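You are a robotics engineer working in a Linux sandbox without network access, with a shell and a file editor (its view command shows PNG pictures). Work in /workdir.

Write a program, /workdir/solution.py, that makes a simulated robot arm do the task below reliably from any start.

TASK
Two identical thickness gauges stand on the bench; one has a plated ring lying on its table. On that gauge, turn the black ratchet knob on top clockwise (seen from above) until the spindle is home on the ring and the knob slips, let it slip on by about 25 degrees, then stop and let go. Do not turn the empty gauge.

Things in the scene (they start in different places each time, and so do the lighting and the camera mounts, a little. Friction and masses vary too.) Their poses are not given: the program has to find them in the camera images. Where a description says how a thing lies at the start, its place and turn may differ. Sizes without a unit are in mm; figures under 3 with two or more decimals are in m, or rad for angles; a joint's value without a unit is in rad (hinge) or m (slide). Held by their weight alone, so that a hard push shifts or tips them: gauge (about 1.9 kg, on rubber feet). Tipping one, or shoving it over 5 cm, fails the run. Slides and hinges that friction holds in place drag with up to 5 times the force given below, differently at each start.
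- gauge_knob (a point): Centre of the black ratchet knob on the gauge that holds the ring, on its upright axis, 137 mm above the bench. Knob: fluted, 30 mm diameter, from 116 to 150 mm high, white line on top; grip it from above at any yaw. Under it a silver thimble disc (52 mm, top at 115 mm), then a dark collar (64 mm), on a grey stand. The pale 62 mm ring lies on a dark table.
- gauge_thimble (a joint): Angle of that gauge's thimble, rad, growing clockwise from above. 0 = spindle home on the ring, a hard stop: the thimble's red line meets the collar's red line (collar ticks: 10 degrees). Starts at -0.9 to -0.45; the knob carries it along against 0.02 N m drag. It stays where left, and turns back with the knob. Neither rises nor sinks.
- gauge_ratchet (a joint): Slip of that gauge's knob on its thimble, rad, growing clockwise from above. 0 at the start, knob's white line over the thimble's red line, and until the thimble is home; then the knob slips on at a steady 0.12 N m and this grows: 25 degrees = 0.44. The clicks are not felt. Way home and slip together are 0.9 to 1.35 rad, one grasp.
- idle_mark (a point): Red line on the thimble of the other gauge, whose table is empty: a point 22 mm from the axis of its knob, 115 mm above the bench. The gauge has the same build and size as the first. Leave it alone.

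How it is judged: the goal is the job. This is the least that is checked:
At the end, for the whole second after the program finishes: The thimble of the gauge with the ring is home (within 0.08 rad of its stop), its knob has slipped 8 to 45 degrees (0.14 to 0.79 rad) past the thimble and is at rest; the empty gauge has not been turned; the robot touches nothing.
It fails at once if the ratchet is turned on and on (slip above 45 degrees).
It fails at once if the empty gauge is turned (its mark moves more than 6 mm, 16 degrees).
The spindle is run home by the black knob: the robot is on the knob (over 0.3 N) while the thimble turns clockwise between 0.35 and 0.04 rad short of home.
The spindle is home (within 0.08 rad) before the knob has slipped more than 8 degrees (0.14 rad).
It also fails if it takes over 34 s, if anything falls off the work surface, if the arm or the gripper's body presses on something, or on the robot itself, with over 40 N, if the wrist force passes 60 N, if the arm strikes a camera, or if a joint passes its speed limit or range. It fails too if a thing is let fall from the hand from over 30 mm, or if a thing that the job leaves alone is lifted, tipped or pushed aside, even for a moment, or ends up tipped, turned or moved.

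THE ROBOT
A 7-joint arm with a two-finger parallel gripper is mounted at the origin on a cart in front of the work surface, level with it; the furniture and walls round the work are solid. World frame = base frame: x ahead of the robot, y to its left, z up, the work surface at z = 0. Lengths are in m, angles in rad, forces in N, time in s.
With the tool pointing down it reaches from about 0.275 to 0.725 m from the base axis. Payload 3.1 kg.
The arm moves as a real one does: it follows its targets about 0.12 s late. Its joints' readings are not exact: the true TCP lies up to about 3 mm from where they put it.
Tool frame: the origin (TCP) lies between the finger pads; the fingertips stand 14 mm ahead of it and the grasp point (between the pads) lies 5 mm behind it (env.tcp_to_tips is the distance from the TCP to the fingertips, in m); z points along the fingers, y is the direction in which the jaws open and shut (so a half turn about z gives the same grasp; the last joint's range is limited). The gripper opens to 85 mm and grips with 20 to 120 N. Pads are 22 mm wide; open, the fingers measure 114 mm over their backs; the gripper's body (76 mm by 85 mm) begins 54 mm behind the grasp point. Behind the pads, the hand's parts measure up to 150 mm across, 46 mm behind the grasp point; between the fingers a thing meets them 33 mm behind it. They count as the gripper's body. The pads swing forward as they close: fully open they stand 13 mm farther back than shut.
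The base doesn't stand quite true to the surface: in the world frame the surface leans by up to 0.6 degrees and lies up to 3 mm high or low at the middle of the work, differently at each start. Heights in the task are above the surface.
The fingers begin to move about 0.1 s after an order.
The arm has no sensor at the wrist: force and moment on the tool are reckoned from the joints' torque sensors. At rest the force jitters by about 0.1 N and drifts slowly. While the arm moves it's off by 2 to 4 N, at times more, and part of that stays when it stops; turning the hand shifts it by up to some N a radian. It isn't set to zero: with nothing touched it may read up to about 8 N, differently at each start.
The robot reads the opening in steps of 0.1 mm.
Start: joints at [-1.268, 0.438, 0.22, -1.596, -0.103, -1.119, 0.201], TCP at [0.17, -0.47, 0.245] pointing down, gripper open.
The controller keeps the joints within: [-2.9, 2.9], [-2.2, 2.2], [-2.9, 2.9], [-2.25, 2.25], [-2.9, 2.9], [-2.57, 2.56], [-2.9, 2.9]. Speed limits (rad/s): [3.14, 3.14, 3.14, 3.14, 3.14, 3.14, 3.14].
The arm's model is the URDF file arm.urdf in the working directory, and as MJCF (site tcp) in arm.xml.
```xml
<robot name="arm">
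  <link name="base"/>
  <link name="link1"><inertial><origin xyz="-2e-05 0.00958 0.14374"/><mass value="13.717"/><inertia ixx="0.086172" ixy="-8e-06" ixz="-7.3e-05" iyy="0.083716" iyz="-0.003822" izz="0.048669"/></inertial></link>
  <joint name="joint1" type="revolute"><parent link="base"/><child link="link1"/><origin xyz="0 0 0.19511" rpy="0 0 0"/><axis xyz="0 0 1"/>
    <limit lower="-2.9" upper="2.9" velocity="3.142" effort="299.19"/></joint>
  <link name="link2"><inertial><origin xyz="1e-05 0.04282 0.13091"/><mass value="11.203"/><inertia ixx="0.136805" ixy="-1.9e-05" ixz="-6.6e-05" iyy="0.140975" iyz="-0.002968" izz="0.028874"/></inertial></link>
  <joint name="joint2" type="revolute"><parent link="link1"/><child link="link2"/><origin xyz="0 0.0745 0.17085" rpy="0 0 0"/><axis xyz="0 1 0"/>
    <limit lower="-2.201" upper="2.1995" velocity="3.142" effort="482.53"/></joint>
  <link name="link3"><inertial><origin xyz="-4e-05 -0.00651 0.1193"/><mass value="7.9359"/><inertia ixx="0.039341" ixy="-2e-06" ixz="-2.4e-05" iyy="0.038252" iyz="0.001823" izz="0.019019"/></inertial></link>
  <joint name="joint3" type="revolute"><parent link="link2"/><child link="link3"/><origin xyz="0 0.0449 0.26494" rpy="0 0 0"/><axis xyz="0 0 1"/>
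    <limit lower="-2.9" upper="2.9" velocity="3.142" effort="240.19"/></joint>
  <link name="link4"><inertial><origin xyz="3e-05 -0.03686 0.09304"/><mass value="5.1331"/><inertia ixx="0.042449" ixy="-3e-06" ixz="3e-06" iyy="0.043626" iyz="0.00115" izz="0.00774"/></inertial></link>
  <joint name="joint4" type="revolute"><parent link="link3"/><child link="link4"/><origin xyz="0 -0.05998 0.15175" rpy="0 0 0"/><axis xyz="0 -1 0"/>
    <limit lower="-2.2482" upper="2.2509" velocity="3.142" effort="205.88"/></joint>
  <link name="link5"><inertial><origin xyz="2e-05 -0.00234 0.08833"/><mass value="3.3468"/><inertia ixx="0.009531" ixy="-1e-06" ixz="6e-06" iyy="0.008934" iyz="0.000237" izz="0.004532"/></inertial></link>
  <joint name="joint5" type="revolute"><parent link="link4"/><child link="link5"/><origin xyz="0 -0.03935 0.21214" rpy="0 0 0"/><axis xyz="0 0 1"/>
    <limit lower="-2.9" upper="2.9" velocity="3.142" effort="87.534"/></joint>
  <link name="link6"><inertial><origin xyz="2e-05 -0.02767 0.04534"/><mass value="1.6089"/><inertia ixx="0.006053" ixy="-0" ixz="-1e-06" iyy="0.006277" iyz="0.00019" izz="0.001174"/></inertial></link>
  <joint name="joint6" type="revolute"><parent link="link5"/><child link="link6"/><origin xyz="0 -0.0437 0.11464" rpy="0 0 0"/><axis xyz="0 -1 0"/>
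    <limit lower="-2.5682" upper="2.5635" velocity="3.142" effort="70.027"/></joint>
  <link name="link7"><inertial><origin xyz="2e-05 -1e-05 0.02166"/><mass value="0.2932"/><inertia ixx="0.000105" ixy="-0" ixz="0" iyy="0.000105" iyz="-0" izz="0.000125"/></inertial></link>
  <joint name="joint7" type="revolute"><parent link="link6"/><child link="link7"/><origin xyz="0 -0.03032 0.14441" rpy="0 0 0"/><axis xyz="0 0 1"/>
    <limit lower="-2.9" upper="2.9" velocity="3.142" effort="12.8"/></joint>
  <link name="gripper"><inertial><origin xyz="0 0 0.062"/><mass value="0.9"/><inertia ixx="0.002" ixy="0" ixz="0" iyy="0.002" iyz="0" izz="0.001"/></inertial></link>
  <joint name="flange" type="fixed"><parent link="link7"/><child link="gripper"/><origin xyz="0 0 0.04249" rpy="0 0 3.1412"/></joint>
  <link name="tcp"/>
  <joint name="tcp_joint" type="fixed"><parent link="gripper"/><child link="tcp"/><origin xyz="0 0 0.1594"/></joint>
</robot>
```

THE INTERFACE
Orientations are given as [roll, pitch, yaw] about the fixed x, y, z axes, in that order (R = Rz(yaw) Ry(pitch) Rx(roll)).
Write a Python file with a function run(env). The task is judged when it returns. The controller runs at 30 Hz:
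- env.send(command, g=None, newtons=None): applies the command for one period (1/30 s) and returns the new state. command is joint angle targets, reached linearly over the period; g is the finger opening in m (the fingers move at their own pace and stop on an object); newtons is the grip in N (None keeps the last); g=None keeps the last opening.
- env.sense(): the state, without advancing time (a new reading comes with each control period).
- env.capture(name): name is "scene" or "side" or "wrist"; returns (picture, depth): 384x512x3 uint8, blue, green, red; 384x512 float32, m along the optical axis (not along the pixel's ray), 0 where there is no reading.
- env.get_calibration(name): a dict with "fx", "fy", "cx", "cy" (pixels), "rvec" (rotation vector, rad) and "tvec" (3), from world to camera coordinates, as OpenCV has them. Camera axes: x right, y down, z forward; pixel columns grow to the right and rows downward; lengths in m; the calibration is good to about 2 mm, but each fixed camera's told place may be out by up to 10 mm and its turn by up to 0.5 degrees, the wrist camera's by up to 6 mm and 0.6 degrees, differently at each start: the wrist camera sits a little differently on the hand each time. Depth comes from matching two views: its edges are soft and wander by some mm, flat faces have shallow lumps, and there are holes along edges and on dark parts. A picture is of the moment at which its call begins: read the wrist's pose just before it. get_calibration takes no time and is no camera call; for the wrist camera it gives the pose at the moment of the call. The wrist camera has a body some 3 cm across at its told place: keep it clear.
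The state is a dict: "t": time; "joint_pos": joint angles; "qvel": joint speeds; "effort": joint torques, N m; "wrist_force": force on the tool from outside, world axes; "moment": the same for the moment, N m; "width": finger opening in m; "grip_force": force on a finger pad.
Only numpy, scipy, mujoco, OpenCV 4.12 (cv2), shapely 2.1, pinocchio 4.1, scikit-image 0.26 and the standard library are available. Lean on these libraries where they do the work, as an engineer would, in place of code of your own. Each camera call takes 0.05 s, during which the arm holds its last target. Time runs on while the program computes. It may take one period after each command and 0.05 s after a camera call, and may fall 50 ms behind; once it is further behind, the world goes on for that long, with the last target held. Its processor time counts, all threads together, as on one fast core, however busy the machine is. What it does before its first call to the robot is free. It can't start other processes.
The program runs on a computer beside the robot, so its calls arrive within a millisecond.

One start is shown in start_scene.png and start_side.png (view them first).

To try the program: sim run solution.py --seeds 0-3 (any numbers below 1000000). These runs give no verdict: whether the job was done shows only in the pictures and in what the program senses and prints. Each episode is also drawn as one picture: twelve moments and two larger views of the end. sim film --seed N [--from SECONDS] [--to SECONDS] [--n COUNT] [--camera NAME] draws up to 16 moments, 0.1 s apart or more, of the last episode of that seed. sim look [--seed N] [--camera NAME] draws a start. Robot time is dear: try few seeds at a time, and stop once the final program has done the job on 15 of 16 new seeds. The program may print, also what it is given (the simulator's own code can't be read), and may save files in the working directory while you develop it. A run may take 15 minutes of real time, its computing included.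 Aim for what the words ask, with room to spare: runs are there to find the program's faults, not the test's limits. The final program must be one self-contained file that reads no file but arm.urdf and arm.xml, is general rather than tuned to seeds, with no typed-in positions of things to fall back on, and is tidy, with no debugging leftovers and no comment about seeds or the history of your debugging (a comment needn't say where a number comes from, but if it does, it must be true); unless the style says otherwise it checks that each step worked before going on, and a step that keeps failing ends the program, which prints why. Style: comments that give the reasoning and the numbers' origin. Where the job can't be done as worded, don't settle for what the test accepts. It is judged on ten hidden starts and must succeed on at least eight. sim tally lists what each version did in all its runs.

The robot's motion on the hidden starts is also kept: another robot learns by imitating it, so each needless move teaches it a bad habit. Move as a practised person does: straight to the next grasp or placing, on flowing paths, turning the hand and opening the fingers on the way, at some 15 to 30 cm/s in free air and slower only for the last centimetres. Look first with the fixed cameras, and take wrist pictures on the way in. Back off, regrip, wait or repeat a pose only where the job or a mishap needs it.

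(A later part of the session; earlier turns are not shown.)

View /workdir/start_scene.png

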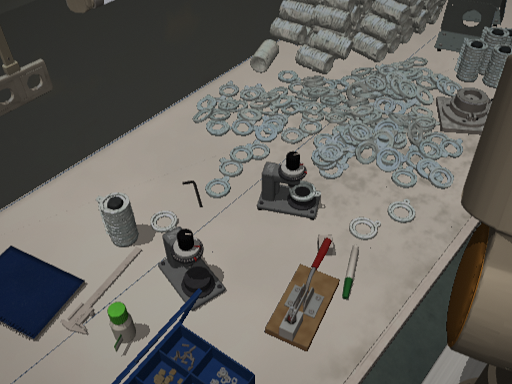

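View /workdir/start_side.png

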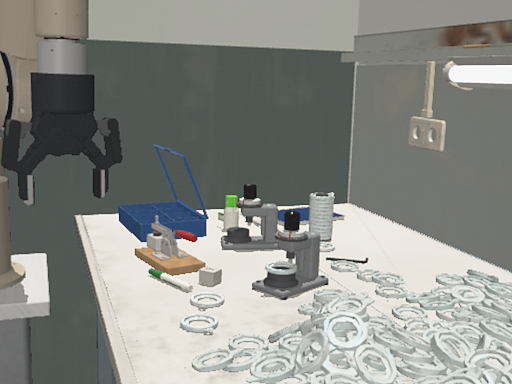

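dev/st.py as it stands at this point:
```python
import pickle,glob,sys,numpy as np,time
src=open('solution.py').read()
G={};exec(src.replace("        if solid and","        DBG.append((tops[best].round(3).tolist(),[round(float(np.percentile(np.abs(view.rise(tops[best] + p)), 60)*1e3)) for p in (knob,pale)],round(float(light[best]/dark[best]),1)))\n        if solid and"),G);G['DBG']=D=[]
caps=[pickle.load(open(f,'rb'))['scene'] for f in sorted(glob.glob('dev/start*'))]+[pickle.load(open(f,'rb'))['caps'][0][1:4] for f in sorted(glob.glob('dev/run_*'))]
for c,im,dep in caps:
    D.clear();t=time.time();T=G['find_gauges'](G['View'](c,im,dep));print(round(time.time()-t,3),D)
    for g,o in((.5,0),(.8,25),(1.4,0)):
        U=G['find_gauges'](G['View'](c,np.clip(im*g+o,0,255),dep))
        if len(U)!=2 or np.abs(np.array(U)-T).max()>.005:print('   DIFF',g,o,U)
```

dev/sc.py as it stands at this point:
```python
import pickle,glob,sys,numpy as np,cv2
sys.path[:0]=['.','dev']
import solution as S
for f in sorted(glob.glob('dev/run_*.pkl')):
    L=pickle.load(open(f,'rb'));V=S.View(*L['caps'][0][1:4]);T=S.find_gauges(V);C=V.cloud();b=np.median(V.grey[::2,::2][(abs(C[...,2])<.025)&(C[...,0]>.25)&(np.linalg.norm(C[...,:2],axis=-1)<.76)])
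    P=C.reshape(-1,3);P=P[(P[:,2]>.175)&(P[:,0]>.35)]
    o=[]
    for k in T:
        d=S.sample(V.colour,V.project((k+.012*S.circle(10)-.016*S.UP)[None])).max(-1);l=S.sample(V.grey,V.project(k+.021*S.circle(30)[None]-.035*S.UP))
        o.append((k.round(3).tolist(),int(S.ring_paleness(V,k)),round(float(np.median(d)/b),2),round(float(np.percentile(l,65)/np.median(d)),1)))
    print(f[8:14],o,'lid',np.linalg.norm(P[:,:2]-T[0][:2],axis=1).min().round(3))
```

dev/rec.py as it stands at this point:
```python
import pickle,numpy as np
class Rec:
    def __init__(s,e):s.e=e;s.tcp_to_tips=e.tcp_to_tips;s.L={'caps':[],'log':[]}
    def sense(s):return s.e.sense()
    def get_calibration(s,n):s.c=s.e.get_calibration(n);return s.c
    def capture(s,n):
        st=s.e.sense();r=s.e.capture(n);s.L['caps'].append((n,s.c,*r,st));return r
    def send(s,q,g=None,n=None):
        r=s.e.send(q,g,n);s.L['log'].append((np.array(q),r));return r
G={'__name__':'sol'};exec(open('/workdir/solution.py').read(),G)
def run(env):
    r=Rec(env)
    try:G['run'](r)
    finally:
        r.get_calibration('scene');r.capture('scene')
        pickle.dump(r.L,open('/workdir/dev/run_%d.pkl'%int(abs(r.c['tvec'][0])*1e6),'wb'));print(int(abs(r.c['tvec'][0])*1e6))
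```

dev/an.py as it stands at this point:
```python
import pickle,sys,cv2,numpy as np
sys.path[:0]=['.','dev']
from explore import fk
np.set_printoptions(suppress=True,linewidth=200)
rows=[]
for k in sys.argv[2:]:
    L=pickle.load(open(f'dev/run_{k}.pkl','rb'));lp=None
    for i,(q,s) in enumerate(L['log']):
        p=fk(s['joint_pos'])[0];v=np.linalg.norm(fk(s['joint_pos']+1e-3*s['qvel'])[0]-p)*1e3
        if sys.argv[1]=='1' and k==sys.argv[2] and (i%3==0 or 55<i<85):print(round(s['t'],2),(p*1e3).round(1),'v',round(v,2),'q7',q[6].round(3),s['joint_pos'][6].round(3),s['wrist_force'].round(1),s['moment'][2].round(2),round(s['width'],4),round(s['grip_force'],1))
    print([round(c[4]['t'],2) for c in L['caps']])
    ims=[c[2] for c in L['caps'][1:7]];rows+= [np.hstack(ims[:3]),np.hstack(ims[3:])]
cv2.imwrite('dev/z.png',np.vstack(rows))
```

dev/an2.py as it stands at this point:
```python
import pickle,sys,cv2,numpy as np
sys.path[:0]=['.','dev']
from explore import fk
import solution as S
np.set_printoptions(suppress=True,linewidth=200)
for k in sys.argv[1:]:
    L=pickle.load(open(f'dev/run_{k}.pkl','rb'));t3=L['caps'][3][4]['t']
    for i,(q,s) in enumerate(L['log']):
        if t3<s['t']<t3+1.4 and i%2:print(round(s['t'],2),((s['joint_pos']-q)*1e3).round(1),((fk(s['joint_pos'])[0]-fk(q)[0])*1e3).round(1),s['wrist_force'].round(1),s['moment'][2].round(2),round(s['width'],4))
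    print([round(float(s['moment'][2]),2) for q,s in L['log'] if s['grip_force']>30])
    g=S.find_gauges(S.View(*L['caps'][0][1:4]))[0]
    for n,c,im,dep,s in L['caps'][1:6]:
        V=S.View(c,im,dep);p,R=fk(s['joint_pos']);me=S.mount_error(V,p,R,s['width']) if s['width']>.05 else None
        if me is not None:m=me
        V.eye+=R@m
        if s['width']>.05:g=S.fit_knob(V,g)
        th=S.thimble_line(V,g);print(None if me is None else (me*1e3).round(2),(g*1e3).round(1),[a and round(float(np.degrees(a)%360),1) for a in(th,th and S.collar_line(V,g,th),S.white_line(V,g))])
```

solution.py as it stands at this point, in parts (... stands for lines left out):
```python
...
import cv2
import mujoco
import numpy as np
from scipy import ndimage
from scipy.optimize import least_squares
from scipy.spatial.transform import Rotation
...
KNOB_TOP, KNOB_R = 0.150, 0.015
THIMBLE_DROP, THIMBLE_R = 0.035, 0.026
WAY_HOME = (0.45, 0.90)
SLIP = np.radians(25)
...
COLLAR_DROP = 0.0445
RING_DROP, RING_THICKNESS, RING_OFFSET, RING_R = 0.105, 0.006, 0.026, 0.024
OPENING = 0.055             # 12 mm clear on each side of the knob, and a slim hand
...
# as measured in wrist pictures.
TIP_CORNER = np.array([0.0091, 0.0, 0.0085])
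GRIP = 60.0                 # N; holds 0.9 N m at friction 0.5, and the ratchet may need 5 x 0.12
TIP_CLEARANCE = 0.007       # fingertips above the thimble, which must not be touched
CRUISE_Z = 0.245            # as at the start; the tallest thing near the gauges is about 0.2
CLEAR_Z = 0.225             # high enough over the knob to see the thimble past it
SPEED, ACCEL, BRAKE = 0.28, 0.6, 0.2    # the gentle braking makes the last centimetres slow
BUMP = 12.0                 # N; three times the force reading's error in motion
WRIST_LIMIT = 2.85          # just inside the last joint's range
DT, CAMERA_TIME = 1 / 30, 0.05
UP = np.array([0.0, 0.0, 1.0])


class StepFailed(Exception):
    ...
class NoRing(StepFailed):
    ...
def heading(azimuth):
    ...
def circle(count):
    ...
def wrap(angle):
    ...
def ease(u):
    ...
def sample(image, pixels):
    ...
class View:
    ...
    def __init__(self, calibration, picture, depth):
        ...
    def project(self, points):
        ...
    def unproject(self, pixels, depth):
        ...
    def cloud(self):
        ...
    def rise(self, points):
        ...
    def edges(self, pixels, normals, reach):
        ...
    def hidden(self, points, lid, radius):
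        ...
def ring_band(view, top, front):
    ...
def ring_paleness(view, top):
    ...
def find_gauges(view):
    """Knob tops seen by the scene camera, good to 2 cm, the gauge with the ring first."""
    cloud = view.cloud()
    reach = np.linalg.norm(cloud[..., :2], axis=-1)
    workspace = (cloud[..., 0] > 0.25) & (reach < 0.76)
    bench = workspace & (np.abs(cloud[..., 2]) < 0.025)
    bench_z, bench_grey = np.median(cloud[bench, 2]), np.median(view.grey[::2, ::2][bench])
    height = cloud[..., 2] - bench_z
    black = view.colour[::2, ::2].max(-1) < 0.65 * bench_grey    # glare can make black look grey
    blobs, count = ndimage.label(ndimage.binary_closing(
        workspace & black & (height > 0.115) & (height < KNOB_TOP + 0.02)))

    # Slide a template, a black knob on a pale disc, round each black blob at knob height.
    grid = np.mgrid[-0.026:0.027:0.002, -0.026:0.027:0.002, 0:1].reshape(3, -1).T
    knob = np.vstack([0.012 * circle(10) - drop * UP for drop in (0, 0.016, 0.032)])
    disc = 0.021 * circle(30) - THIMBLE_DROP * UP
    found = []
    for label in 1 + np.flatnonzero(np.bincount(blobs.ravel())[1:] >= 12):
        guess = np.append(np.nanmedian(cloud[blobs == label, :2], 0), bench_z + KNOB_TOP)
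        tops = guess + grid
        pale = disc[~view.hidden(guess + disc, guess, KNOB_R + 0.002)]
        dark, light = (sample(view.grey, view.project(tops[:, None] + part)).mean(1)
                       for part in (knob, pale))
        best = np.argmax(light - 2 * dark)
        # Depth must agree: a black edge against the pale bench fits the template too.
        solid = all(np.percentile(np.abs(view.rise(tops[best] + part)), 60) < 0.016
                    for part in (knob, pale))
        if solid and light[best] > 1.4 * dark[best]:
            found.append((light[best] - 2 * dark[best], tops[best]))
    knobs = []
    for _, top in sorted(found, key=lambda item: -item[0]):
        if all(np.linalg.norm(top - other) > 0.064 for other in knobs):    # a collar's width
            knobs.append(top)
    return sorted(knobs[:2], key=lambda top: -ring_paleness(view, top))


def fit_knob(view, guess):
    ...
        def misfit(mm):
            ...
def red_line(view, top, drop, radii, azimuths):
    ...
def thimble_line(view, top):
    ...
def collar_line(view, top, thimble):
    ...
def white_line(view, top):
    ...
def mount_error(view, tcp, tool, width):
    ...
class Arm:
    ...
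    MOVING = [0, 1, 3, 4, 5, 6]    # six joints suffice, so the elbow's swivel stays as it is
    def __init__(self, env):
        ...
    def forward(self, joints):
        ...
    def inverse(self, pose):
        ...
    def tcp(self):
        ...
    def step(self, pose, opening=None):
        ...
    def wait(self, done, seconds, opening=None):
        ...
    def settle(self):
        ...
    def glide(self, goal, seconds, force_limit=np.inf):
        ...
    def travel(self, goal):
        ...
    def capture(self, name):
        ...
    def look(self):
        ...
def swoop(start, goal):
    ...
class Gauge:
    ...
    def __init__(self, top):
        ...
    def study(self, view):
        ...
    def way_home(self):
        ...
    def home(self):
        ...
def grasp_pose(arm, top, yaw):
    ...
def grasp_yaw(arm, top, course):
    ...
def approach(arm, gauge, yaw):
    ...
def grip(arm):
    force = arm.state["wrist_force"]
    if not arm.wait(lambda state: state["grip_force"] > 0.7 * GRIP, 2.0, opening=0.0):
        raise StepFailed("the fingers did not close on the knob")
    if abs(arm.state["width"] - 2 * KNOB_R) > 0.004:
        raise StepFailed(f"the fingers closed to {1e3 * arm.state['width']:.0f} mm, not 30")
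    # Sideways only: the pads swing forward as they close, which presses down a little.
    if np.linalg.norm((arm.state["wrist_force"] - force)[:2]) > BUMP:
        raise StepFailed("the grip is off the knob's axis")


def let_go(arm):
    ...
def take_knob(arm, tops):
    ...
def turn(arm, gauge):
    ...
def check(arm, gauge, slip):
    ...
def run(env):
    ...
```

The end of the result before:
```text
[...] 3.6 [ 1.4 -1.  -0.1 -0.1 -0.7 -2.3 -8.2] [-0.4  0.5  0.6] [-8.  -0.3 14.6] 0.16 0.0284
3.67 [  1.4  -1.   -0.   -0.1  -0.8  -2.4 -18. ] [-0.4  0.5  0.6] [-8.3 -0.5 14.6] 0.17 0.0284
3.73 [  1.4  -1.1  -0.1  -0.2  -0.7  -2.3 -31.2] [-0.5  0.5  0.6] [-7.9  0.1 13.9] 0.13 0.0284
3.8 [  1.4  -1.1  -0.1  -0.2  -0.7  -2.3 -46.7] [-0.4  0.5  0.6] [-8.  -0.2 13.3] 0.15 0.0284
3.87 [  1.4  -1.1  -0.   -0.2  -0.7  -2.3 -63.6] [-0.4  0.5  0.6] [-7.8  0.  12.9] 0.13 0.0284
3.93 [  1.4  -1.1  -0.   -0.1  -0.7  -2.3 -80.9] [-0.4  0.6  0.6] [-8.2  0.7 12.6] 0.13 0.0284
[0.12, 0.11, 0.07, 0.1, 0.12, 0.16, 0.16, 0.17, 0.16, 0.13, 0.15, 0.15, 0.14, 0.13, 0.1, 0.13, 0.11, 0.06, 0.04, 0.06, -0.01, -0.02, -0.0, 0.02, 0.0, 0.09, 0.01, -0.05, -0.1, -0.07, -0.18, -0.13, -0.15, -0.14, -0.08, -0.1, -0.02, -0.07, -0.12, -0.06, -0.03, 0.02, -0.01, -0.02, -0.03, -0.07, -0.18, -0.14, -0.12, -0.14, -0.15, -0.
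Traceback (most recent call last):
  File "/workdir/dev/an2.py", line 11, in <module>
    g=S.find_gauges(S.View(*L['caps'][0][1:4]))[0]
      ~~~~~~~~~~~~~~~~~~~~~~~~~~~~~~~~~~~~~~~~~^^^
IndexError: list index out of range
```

```bash
cd /workdir; python3 - <<'E'
s=open('solution.py').read()
def rep(a,b):
    global s
    assert s.count(a)==1,a
    s=s.replace(a,b)
rep('''        # Depth must agree: a black edge against the pale bench fits the template too.
        solid = all(np.percentile(np.abs(view.rise(tops[best] + part)), 60) < 0.016
                    for part in (knob, pale))
''','''        # A black edge against the pale bench fits too, so the disc must be at its height.
        solid = np.median(np.abs(view.rise(tops[best] + pale))) < 0.025
''')
rep('''    # Sideways only: the pads swing forward as they close, which presses down a little.
    if np.linalg.norm((arm.state["wrist_force"] - force)[:2]) > BUMP:
        raise StepFailed("the grip is off the knob's axis")
''','''    if np.linalg.norm((arm.state["wrist_force"] - force)[:2]) > BUMP:
        raise StepFailed("the grip is off the knob's axis")
    # The pads swing forward as they bite and push the hand up a little: give way to that.
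    arm.pose[2] = arm.tcp[2]
''')
open('solution.py','w').write(s)
E
python3 dev/st.py | grep -c DIFF;python3 dev/st.py | grep DIFF; python3 dev/sc.py | cut -c1-120; sim run dev/rec.py --seeds 106;  python3 dev/an.py 1 398780 | tail -34
```

```text
0
377614 [([0.534, 0.125, 0.147], 1935, 0.22, 4.4), ([0.548, -0.124, 0.147], 908, 0.26, 2.4)] lid 0.081
386824 [([0.547, -0.138, 0.152], 3246, 0.16, 6.1), ([0.571, 0.106, 0.152], 1012, 0.17, 6.0)] lid 0.346
388260 [([0.589, -0.136, 0.152], 2842, 0.03, 25.8), ([0.618, 0.1, 0.152], 886, 0.04, 22.3)] lid 0.36
389776 [([0.531, 0.096, 0.154], 3524, 0.21, 5.0), ([0.578, -0.219, 0.154], 1159, 0.18, 5.8)] lid 0.103
390752 [([0.586, -0.059, 0.151], 2959, 0.03, 38.2), ([0.625, 0.122, 0.151], 516, 0.03, 34.6)] lid 0.296
398780 [([0.572, -0.136, 0.155], 1998, 0.05, 12.9), ([0.583, 0.121, 0.155], 919, 0.07, 14.4)] lid 0.334
398831 [([0.636, 0.119, 0.158], 3253, 0.19, 5.4), ([0.532, -0.132, 0.158], 1177, 0.19, 5.4)] lid 0.163
401487 [([0.587, -0.028, 0.159], 3006, 0.02, 44.7), ([0.581, -0.193, 0.159], 765, 0.02, 48.6)] lid 0.254
415677 [([0.581, 0.1, 0.15], 2986, 0.4, 2.4), ([0.634, -0.183, 0.15], 771, 0.07, 14.6)] lid 0.134
426141 [([0.599, 0.081, 0.159], 3188, 0.16, 6.5), ([0.618, -0.146, 0.159], 1027, 0.18, 5.4)] lid 0.152
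seed 106: ran (7.62 s)
  peaks (forces smoothed over 0.04 s; joint_speed as a share of its limit): {'wrist_N': 16.21, 'joint_speed': 0.43}
  printed:
    Way home 49.8 deg, slip 23.5 deg, knob 0.5 mm from where it was.
    The thimble's line is -0.3 deg from the collar's.
    Done.
    398780
seed 106 drawn, picture: /workdir/pics/film_20_106.png
1 run
3.0 [ 573.7 -133.7  141.7] v 0.05 q7 1.046 1.045 [-0.9 -0.2  0.6] 0.09 0.055 0.0
3.03 [ 573.7 -133.6  140.3] v 0.04 q7 1.046 1.045 [-1.1  0.   1.3] 0.09 0.055 0.0
3.13 [ 573.7 -133.6  137.5] v 0.02 q7 1.046 1.046 [-0.6 -0.6  1.1] 0.08 0.055 0.0
3.23 [ 573.8 -133.6  136.7] v 0.0 q7 1.046 1.046 [-0.3 -0.6  1.1] 0.06 0.055 0.0
3.33 [ 574.  -133.6  136.7] v 0.0 q7 1.046 1.046 [-0.4 -0.7  1.3] 0.08 0.0418 0.0
3.43 [ 572.8 -134.5  137. ] v 0.02 q7 1.046 1.046 [-8.4 -1.3 11.6] 0.12 0.0284 58.1
3.53 [ 572.8 -134.5  137.1] v 0.0 q7 1.048 1.046 [-7.8 -1.  10.9] 0.1 0.0284 59.9
3.63 [ 572.8 -134.5  137.1] v 0.0 q7 1.061 1.049 [-8.  -1.  12.4] 0.16 0.0284 59.9
3.73 [ 572.9 -134.5  137. ] v 0.0 q7 1.092 1.061 [-8.1 -0.1 13.9] 0.13 0.0284 59.9
3.83 [ 572.9 -134.5  137. ] v 0.0 q7 1.146 1.091 [-8.2 -0.  13.5] 0.14 0.0284 60.0
3.93 [ 572.9 -134.5  137. ] v 0.0 q7 1.222 1.142 [-8.4  0.5 12.7] 0.13 0.0284 60.0
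4.03 [ 572.9 -134.4  137. ] v 0.0 q7 1.32 1.215 [-7.  -0.2 12. ] 0.05 0.0284 59.9
4.13 [ 573.  -134.4  137. ] v 0.0 q7 1.436 1.309 [-6.7  1.2 12.3] -0.02 0.0284 59.9
4.23 [ 573.1 -134.4  137. ] v 0.0 q7 1.564 1.421 [-6.3  0.9 12.9] 0.0 0.0284 59.9
4.33 [ 573.1 -134.4  137. ] v 0.0 q7 1.699 1.546 [-5.3  0.4 12.4] -0.05 0.0284 59.9
4.43 [ 573.2 -134.3  137.1] v 0.0 q7 1.834 1.679 [-3.7  0.1 12.6] -0.18 0.0284 59.8
4.53 [ 573.3 -134.3  137.1] v 0.0 q7 1.962 1.813 [-3.5  0.6 11.6] -0.14 0.0284 59.8
4.63 [ 573.4 -134.3  137.1] v 0.0 q7 2.078 1.94 [-3.2 -0.3 10.4] -0.02 0.0284 59.7
4.73 [ 573.5 -134.3  137.1] v 0.0 q7 2.176 2.057 [-2.8 -1.5 10.9] -0.06 0.0284 59.7
4.83 [ 573.5 -134.4  137.1] v 0.0 q7 2.252 2.156 [-2.6 -1.  11.4] -0.01 0.0284 59.6
4.93 [ 573.6 -134.4  137.1] v 0.0 q7 2.306 2.236 [-1.7 -0.9  9.9] -0.06 0.0284 59.6
5.03 [ 573.6 -134.4  137.1] v 0.0 q7 2.337 2.292 [-1.1 -1.5 10. ] -0.12 0.0284 59.6
5.13 [ 573.6 -134.4  137.1] v 0.0 q7 2.35 2.327 [-0.6 -1.4  9.9] -0.14 0.0284 59.6
5.23 [ 573.6 -134.4  137.1] v 0.0 q7 2.352 2.344 [-1.  -1.2 10. ] -0.08 0.0284 59.6
5.38 [ 573.7 -134.4  137.1] v 0.0 q7 2.352 2.35 [-1.4 -1.  10. ] -0.03 0.0284 59.5
5.48 [ 573.6 -133.9  136.3] v 0.01 q7 2.352 2.352 [ 1.8 -1.  -0.3] -0.2 0.0367 0.0
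5.58 [ 574.  -134.2  136.9] v 0.01 q7 2.352 2.352 [ 1.7 -1.4  1. ] -0.23 0.0515 0.0
5.68 [ 573.5 -134.3  136.5] v 0.01 q7 2.349 2.352 [ 1.5 -0.9  0. ] -0.23 0.055 0.0
5.78 [ 569.6 -134.6  138.6] v 0.08 q7 2.343 2.352 [ 1.  -0.5 -1.7] -0.22 0.055 0.0
5.88 [ 570.1 -135.   154.9] v 0.22 q7 2.336 2.346 [ 2.1 -1.8  0.7] -0.35 0.055 0.0
5.98 [ 571.6 -136.1  178.1] v 0.24 q7 2.33 2.339 [ 2.  -1.   0.6] -0.27 0.055 0.0
6.08 [ 572.5 -137.   200.8] v 0.2 q7 2.326 2.333 [ 3.3 -1.9  0.3] -0.48 0.055 0.0
6.18 [ 573.2 -137.9  216.7] v 0.11 q7 2.325 2.329 [ 3.2 -1.2  0.6] -0.39 0.055 0.0
[0.0, 1.85, 2.13, 2.58, 5.27, 6.22, 6.27]
```

```bash
cd /workdir; python3 - <<'E'
s=open('solution.py').read()
def rep(a,b):
    global s
    assert s.count(a)==1,a
    s=s.replace(a,b)
rep('''    # The pads swing forward as they bite and push the hand up a little: give way to that.
    arm.pose[2] = arm.tcp[2]
''','')
rep('''    if np.linalg.norm((arm.state["wrist_force"] - force)[:2]) > BUMP:''','''    # Sideways only: the pads swing forward as they bite, which presses the gauge on the bench.
    if np.linalg.norm((arm.state["wrist_force"] - force)[:2]) > BUMP:''')
rep("BUMP = 12.0                 # N; three times the force reading's error in motion","BUMP = 15.0                 # N; well over the force reading's 2 to 4 N error in motion")
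open('solution.py','w').write(s)
E
sim run solution.py --seeds 2000-2007 | grep -v drawn
```

```text
seed 2000: ran (7.5 s)
  peaks (forces smoothed over 0.04 s; joint_speed as a share of its limit): {'wrist_N': 9.21, 'joint_speed': 0.42}
  printed:
    Way home 49.2 deg, slip 22.8 deg, knob 0.6 mm from where it was.
    The thimble's line is -0.7 deg from the collar's.
    Done.
seed 2001: ran (7.27 s)
  peaks (forces smoothed over 0.04 s; joint_speed as a share of its limit): {'wrist_N': 9.25, 'joint_speed': 0.4}
  printed:
    Way home 35.5 deg, slip 24.1 deg, knob 0.6 mm from where it was.
    The thimble's line is -0.3 deg from the collar's.
    Done.
seed 2002: ran (7.2 s)
  peaks (forces smoothed over 0.04 s; joint_speed as a share of its limit): {'wrist_N': 9.55, 'joint_speed': 0.41}
  printed:
    Way home 41.7 deg, slip 22.2 deg, knob 0.3 mm from where it was.
    The thimble's line is -0.6 deg from the collar's.
    Done.
seed 2003: ran (7.0 s)
  peaks (forces smoothed over 0.04 s; joint_speed as a share of its limit): {'wrist_N': 11.04, 'joint_speed': 0.39}
  printed:
    Way home 32.8 deg, slip 22.9 deg, knob 0.1 mm from where it was.
    The thimble's line is -0.4 deg from the collar's.
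    Done.
seed 2004: ran (7.3 s)
  peaks (forces smoothed over 0.04 s; joint_speed as a share of its limit): {'wrist_N': 8.66, 'joint_speed': 0.41}
  printed:
    Way home 39.6 deg, slip 22.9 deg, knob 0.5 mm from where it was.
    The thimble's line is 0.2 deg from the collar's.
    Done.
seed 2005: ran (8.4 s)
  peaks (forces smoothed over 0.04 s; joint_speed as a share of its limit): {'wrist_N': 9.42, 'joint_speed': 0.41}
  printed:
    Way home 42.1 deg, slip 24.0 deg, knob 0.7 mm from where it was.
    The thimble's line is -0.6 deg from the collar's.
    Done.
seed 2006: ran (8.0 s)
  peaks (forces smoothed over 0.04 s; joint_speed as a share of its limit): {'wrist_N': 10.96, 'joint_speed': 0.38}
  printed:
    Way home 28.3 deg, slip 22.3 deg, knob 0.5 mm from where it was.
    The thimble's line is -0.4 deg from the collar's.
    Done.
seed 2007: ran (7.37 s)
  peaks (forces smoothed over 0.04 s; joint_speed as a share of its limit): {'wrist_N': 8.57, 'joint_speed': 0.42}
  printed:
    Way home 45.7 deg, slip 23.9 deg, knob 1.1 mm from where it was.
    The thimble's line is -0.2 deg from the collar's.
    Done.
8 run
```

```bash
cd /workdir; sim run solution.py --seeds 2008-2015 | grep -v drawn; sim tally; python3 - <<'E'
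import glob,cv2,numpy as np
ims=[cv2.resize(cv2.imread(sorted(glob.glob(f'/workdir/pics/film_*_{s}.png'))[-1])[745:985,180:420],(400,400),interpolation=cv2.INTER_CUBIC) for s in range(2000,2016)]
cv2.imwrite('/workdir/dev/z.png',np.vstack([np.hstack(ims[i:i+4]) for i in range(0,16,4)]))
E
awk 'length>100' solution.py
```

View /workdir/dev/z.png

```text
seed 2008: ran (7.43 s)
  peaks (forces smoothed over 0.04 s; joint_speed as a share of its limit): {'wrist_N': 9.94, 'joint_speed': 0.4}
  printed:
    Way home 35.5 deg, slip 22.1 deg, knob 0.9 mm from where it was.
    The thimble's line is -1.0 deg from the collar's.
    Done.
seed 2009: ran (8.1 s)
  peaks (forces smoothed over 0.04 s; joint_speed as a share of its limit): {'wrist_N': 8.99, 'joint_speed': 0.43}
  printed:
    Way home 48.5 deg, slip 23.5 deg, knob 1.0 mm from where it was.
    The thimble's line is -0.2 deg from the collar's.
    Done.
seed 2010: ran (8.1 s)
  peaks (forces smoothed over 0.04 s; joint_speed as a share of its limit): {'wrist_N': 20.16, 'joint_speed': 0.42}
  printed:
    Way home 44.6 deg, slip 22.3 deg, knob 1.1 mm from where it was.
    The thimble's line is 0.7 deg from the collar's.
    Done.
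seed 2011: ran (7.5 s)
  peaks (forces smoothed over 0.04 s; joint_speed as a share of its limit): {'wrist_N': 9.68, 'joint_speed': 0.41}
  printed:
    Way home 38.9 deg, slip 22.8 deg, knob 1.0 mm from where it was.
    The thimble's line is -0.5 deg from the collar's.
    Done.
seed 2012: ran (7.67 s)
  peaks (forces smoothed over 0.04 s; joint_speed as a share of its limit): {'wrist_N': 20.55, 'joint_speed': 0.4}
  printed:
    Way home 35.6 deg, slip 21.0 deg, knob 1.1 mm from where it was.
    The thimble's line is 2.4 deg from the collar's.
    Done.
seed 2013: ran (7.2 s)
  peaks (forces smoothed over 0.04 s; joint_speed as a share of its limit): {'wrist_N': 7.01, 'joint_speed': 0.41}
  printed:
    Way home 40.4 deg, slip 23.3 deg, knob 0.6 mm from where it was.
    The thimble's line is -0.7 deg from the collar's.
    Done.
seed 2014: ran (7.83 s)
  peaks (forces smoothed over 0.04 s; joint_speed as a share of its limit): {'wrist_N': 10.94, 'joint_speed': 0.38}
  printed:
    Way home 27.8 deg, slip 23.4 deg, knob 0.3 mm from where it was.
    The thimble's line is -0.4 deg from the collar's.
    Done.
seed 2015: ran (7.07 s)
  peaks (forces smoothed over 0.04 s; joint_speed as a share of its limit): {'wrist_N': 11.09, 'joint_speed': 0.38}
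  printed:
    Way home 26.7 deg, slip 23.0 deg, knob 0.3 mm from where it was.
    The thimble's line is -0.0 deg from the collar's.
    Done.
8 run
version 1, dev/grab.py: 6 runs, on seeds 0-5; peak wrist force 0 N, highest fall 0 mm, largest shift of a thing to be left alone 0 mm
version 2, dev/explore.py: 3 runs, on seeds 0-2; peak wrist force 4 N, highest fall 0 mm, largest shift of a thing to be left alone 0 mm
version 3, dev/rec.py: 10 runs, on seeds 3-4,7-9,106,112-113,117; peak wrist force 16 N, highest fall 0 mm, largest shift of a thing to be left alone 0 mm
version 4, dev/wrong.py: 1 runs, on seeds 6; peak wrist force 10 N, highest fall 0 mm, largest shift of a thing to be left alone 0 mm
version 5, solution.py as it stands: 16 runs, on seeds 2000-2015; peak wrist force 21 N, highest fall 0 mm, largest shift of a thing to be left alone 0 mm
```

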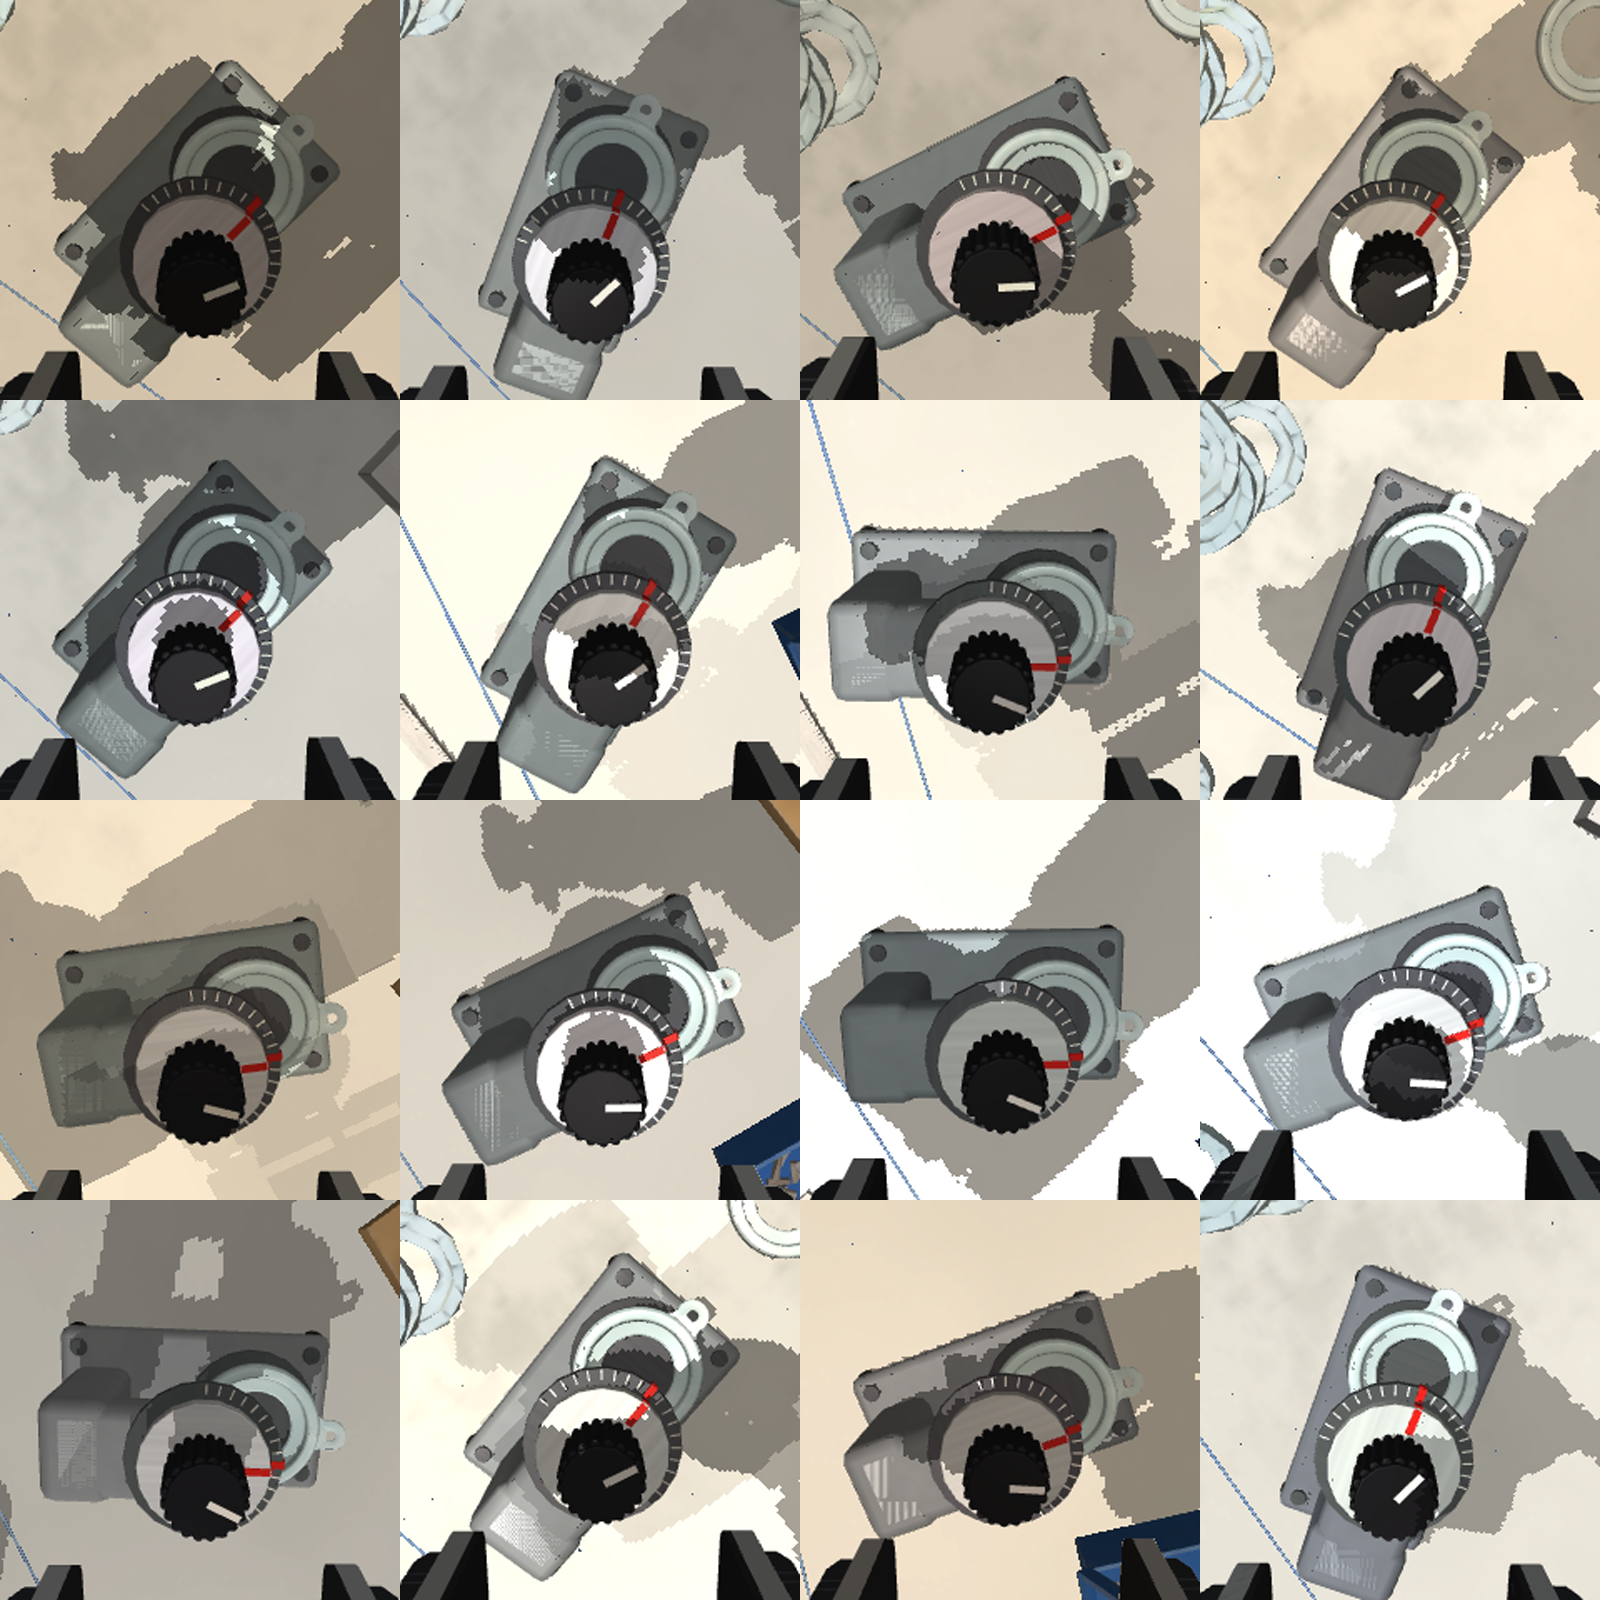

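```bash
cd /workdir; k=$(sim run dev/rec.py --seeds 2012 | grep -E '^ +[0-9]+$'); python3 dev/an2.py $k | cut -c1-140; python3 dev/an.py 1 $k | tail -32
```

```text
3.0 [  0.2 -16.    0.3  14.4   6.7 -26.9  -4.4] [ 0.6  0.5 12.8] [ 0.1  1.6 -0.8] -0.12 0.055
3.07 [  0.8 -14.5   0.4  12.4   6.6 -26.3  -3.8] [-0.3  0.8 11.4] [-1.3  1.1 -1.7] -0.08 0.055
3.13 [  1.7 -13.3   0.4  11.3   5.2 -21.9  -2.9] [ 0.6  1.2 10.5] [-0.5  1.7 -0.9] -0.12 0.055
3.2 [  2.5 -10.8   0.4   9.3   4.4 -18.4  -1.9] [0.4 1.6 8.5] [-0.9  1.9 -1.1] -0.15 0.055
3.27 [  3.5  -8.5   0.4   7.4   3.7 -15.   -1.2] [0.3 2.3 6.7] [-1.1  2.2 -0.8] -0.15 0.055
3.33 [  4.1  -6.3   0.4   5.4   2.8 -11.3  -0.9] [0.1 2.6 4.9] [-0.9  2.5 -1.5] -0.18 0.055
3.4 [ 4.3 -4.2  0.4  3.6  1.9 -7.5 -0.7] [0.1 2.7 3.2] [-0.9  2.2 -1.2] -0.16 0.055
3.47 [ 4.3 -2.1  0.4  1.8  1.  -3.8 -0.5] [0.  2.8 1.6] [-0.8  2.4 -1.2] -0.16 0.055
3.53 [ 3.9 -0.7  0.5  0.7  0.5 -1.4 -0.2] [0.  2.6 0.5] [-0.7  2.9 -1.4] -0.19 0.055
3.6 [ 2.7 -0.4  0.3  0.4  0.1 -0.5 -0. ] [0.1 1.8 0.3] [-0.8  2.7 -1.4] -0.2 0.0514
3.67 [ 1.9 -0.5  0.3  0.4  0.  -0.2 -0. ] [0.3 1.3 0.4] [-0.8  2.4 -1.4] -0.19 0.0418
3.73 [ 1.2 -0.4  0.4  0.4 -0.3 -0.7  0. ] [0.1 0.8 0.4] [-2.1  1.6  3.6] -0.16 0.0318
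3.8 [ 0.4 -1.2 -0.1 -0.2 -0.  -2.  -0.3] [-0.5 -0.   0.7] [-8.5  3.3  6.4] -0.15 0.0282
3.87 [ 0.6 -1.2 -0.1 -0.3 -0.3 -2.  -2.6] [-0.5  0.   0.6] [-8.5  2.2  8.8] -0.15 0.0282
3.93 [ 0.4 -1.   0.  -0.1 -0.4 -2.2 -9.8] [-0.5  0.   0.6] [-9.1  2.6 12.1] -0.09 0.0282
4.0 [  0.5  -1.    0.   -0.1  -0.4  -2.2 -21.4] [-0.5  0.   0.6] [-8.8  2.4 11.5] -0.07 0.0282
4.07 [  0.5  -1.1   0.   -0.1  -0.3  -2.1 -36.5] [-0.5  0.   0.6] [-8.4  2.6 10. ] -0.08 0.0282
4.13 [  0.5  -1.1  -0.   -0.1  -0.4  -2.2 -53.9] [-0.5  0.   0.6] [-7.8  2.6  9.7] -0.09 0.0282
4.2 [  0.5  -1.1   0.   -0.1  -0.4  -2.2 -72.2] [-0.5 -0.   0.6] [-8.4  2.2 10.8] -0.06 0.0282
4.27 [  0.5  -1.1  -0.   -0.1  -0.4  -2.3 -90.1] [-0.6 -0.   0.6] [-8.1  2.7 11.6] -0.1 0.0282
[-0.16, -0.15, -0.18, -0.15, -0.13, -0.09, -0.08, -0.07, -0.09, -0.08, -0.08, -0.09, -0.06, -0.06, -0.05, -0.1, -0.06, -0.04, -0.05, -0.02, 
[ 1.32 -0.3   4.44] [574.2  -2.5 152.7] [188.0, 151.9, 202.0]
[ 1.59 -0.42  3.89] [575.7  -1.8 152.5] [189.2, 154.0, 198.3]
[ 1.61 -0.4   3.84] [575.2  -3.6 151.7] [190.1, None, 190.3]
None [575.2  -3.6 151.7] [None, None, 131.5]
[ 1.89 -0.28  3.24] [574.   -3.8 152.6] [155.3, None, 132.0]
3.23 [575.7  -1.  150.8] v 0.07 q7 1.101 1.1 [-0.7  1.8 -1. ] -0.14 0.055 0.0
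3.33 [575.4  -0.9 144.3] v 0.05 q7 1.102 1.101 [-0.9  2.5 -1.5] -0.18 0.055 0.0
3.43 [575.3  -0.9 140.1] v 0.03 q7 1.102 1.102 [-0.8  2.2 -1. ] -0.16 0.055 0.0
3.53 [575.3  -1.  138.1] v 0.01 q7 1.102 1.102 [-0.7  2.9 -1.4] -0.19 0.055 0.0
3.63 [575.5  -2.1 138. ] v 0.01 q7 1.102 1.102 [-0.7  2.5 -1.3] -0.18 0.0467 0.0
3.73 [575.4  -2.8 138. ] v 0.06 q7 1.102 1.102 [-2.1  1.6  3.6] -0.16 0.0318 2.8
3.83 [574.8  -3.5 138.2] v 0.01 q7 1.103 1.102 [-9.4  1.7 14.4] -0.18 0.0282 60.3
3.93 [574.7  -3.6 138.2] v 0.0 q7 1.113 1.103 [-9.1  2.6 12.1] -0.09 0.0282 60.0
4.03 [574.7  -3.6 138.2] v 0.0 q7 1.142 1.113 [-8.5  3.  10.7] -0.09 0.0282 59.9
4.13 [574.7  -3.6 138.2] v 0.0 q7 1.195 1.141 [-7.8  2.6  9.7] -0.09 0.0282 59.9
4.23 [574.7  -3.6 138.2] v 0.0 q7 1.272 1.191 [-8.1  2.  10.8] -0.05 0.0282 59.9
4.33 [574.6  -3.6 138.2] v 0.0 q7 1.371 1.264 [-8.4  1.8 12. ] -0.04 0.0282 59.9
4.43 [574.6  -3.7 138.2] v 0.0 q7 1.486 1.359 [-9.1  1.2 12.8] 0.01 0.0282 59.9
4.53 [574.5  -3.7 138.2] v 0.0 q7 1.61 1.47 [-10.5   1.8  12.3] 0.0 0.0282 60.0
4.63 [574.4  -3.7 138.2] v 0.0 q7 1.736 1.592 [-10.    1.5  13.2] -0.0 0.0282 60.0
4.73 [574.3  -3.7 138.2] v 0.0 q7 1.855 1.715 [-10.7   1.5  13.8] 0.21 0.0282 60.1
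4.83 [574.3  -3.7 138.2] v 0.0 q7 1.96 1.833 [-10.9   1.   14.2] 0.23 0.0282 60.1
4.93 [574.2  -3.7 138.2] v 0.0 q7 2.045 1.939 [-10.2   1.1  14.5] 0.18 0.0282 60.2
5.03 [574.1  -3.6 138.2] v 0.0 q7 2.106 2.026 [-11.    1.1  15.1] 0.21 0.0282 60.2
5.13 [574.1  -3.6 138.2] v 0.0 q7 2.142 2.09 [-11.    0.5  14.6] 0.22 0.0282 60.2
5.23 [574.1  -3.6 138.2] v 0.0 q7 2.158 2.13 [-11.5   0.3  15. ] 0.25 0.0282 60.3
5.33 [574.1  -3.6 138.2] v 0.0 q7 2.16 2.15 [-11.7   0.2  14.7] 0.26 0.0282 60.3
5.48 [574.1  -3.6 138.2] v 0.0 q7 2.16 2.157 [-11.9   0.8  15.2] 0.25 0.0282 60.3
5.58 [575.6  -3.1 137.6] v 0.01 q7 2.16 2.16 [ 2.1  1.  -1.7] -0.04 0.0366 0.0
5.68 [575.7  -3.1 137.9] v 0.01 q7 2.16 2.16 [ 1.6  0.5 -1.3] -0.04 0.0514 0.0
5.78 [575.3  -3.2 137.7] v 0.01 q7 2.157 2.16 [ 0.2  1.  -2.2] -0.04 0.055 0.0
5.88 [571.8  -3.9 139.2] v 0.09 q7 2.151 2.159 [-1.   0.6 -3.6] -0.03 0.055 0.0
5.98 [571.8  -4.6 154.8] v 0.22 q7 2.143 2.153 [-0.6 -0.4 -2.2] 0.04 0.055 0.0
6.08 [573.5  -5.1 177.8] v 0.24 q7 2.136 2.146 [ 0.2  0.5 -1.2] -0.03 0.055 0.0
6.18 [574.7  -5.7 200.3] v 0.2 q7 2.132 2.139 [ 0.1  0.4 -0.2] -0.02 0.055 0.0
6.28 [575.6  -6.2 216.1] v 0.11 q7 2.131 2.135 [-0.  -0.4  0.3] 0.01 0.055 0.0
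[0.0, 2.22, 2.47, 2.92, 5.37, 6.32, 6.37]
```

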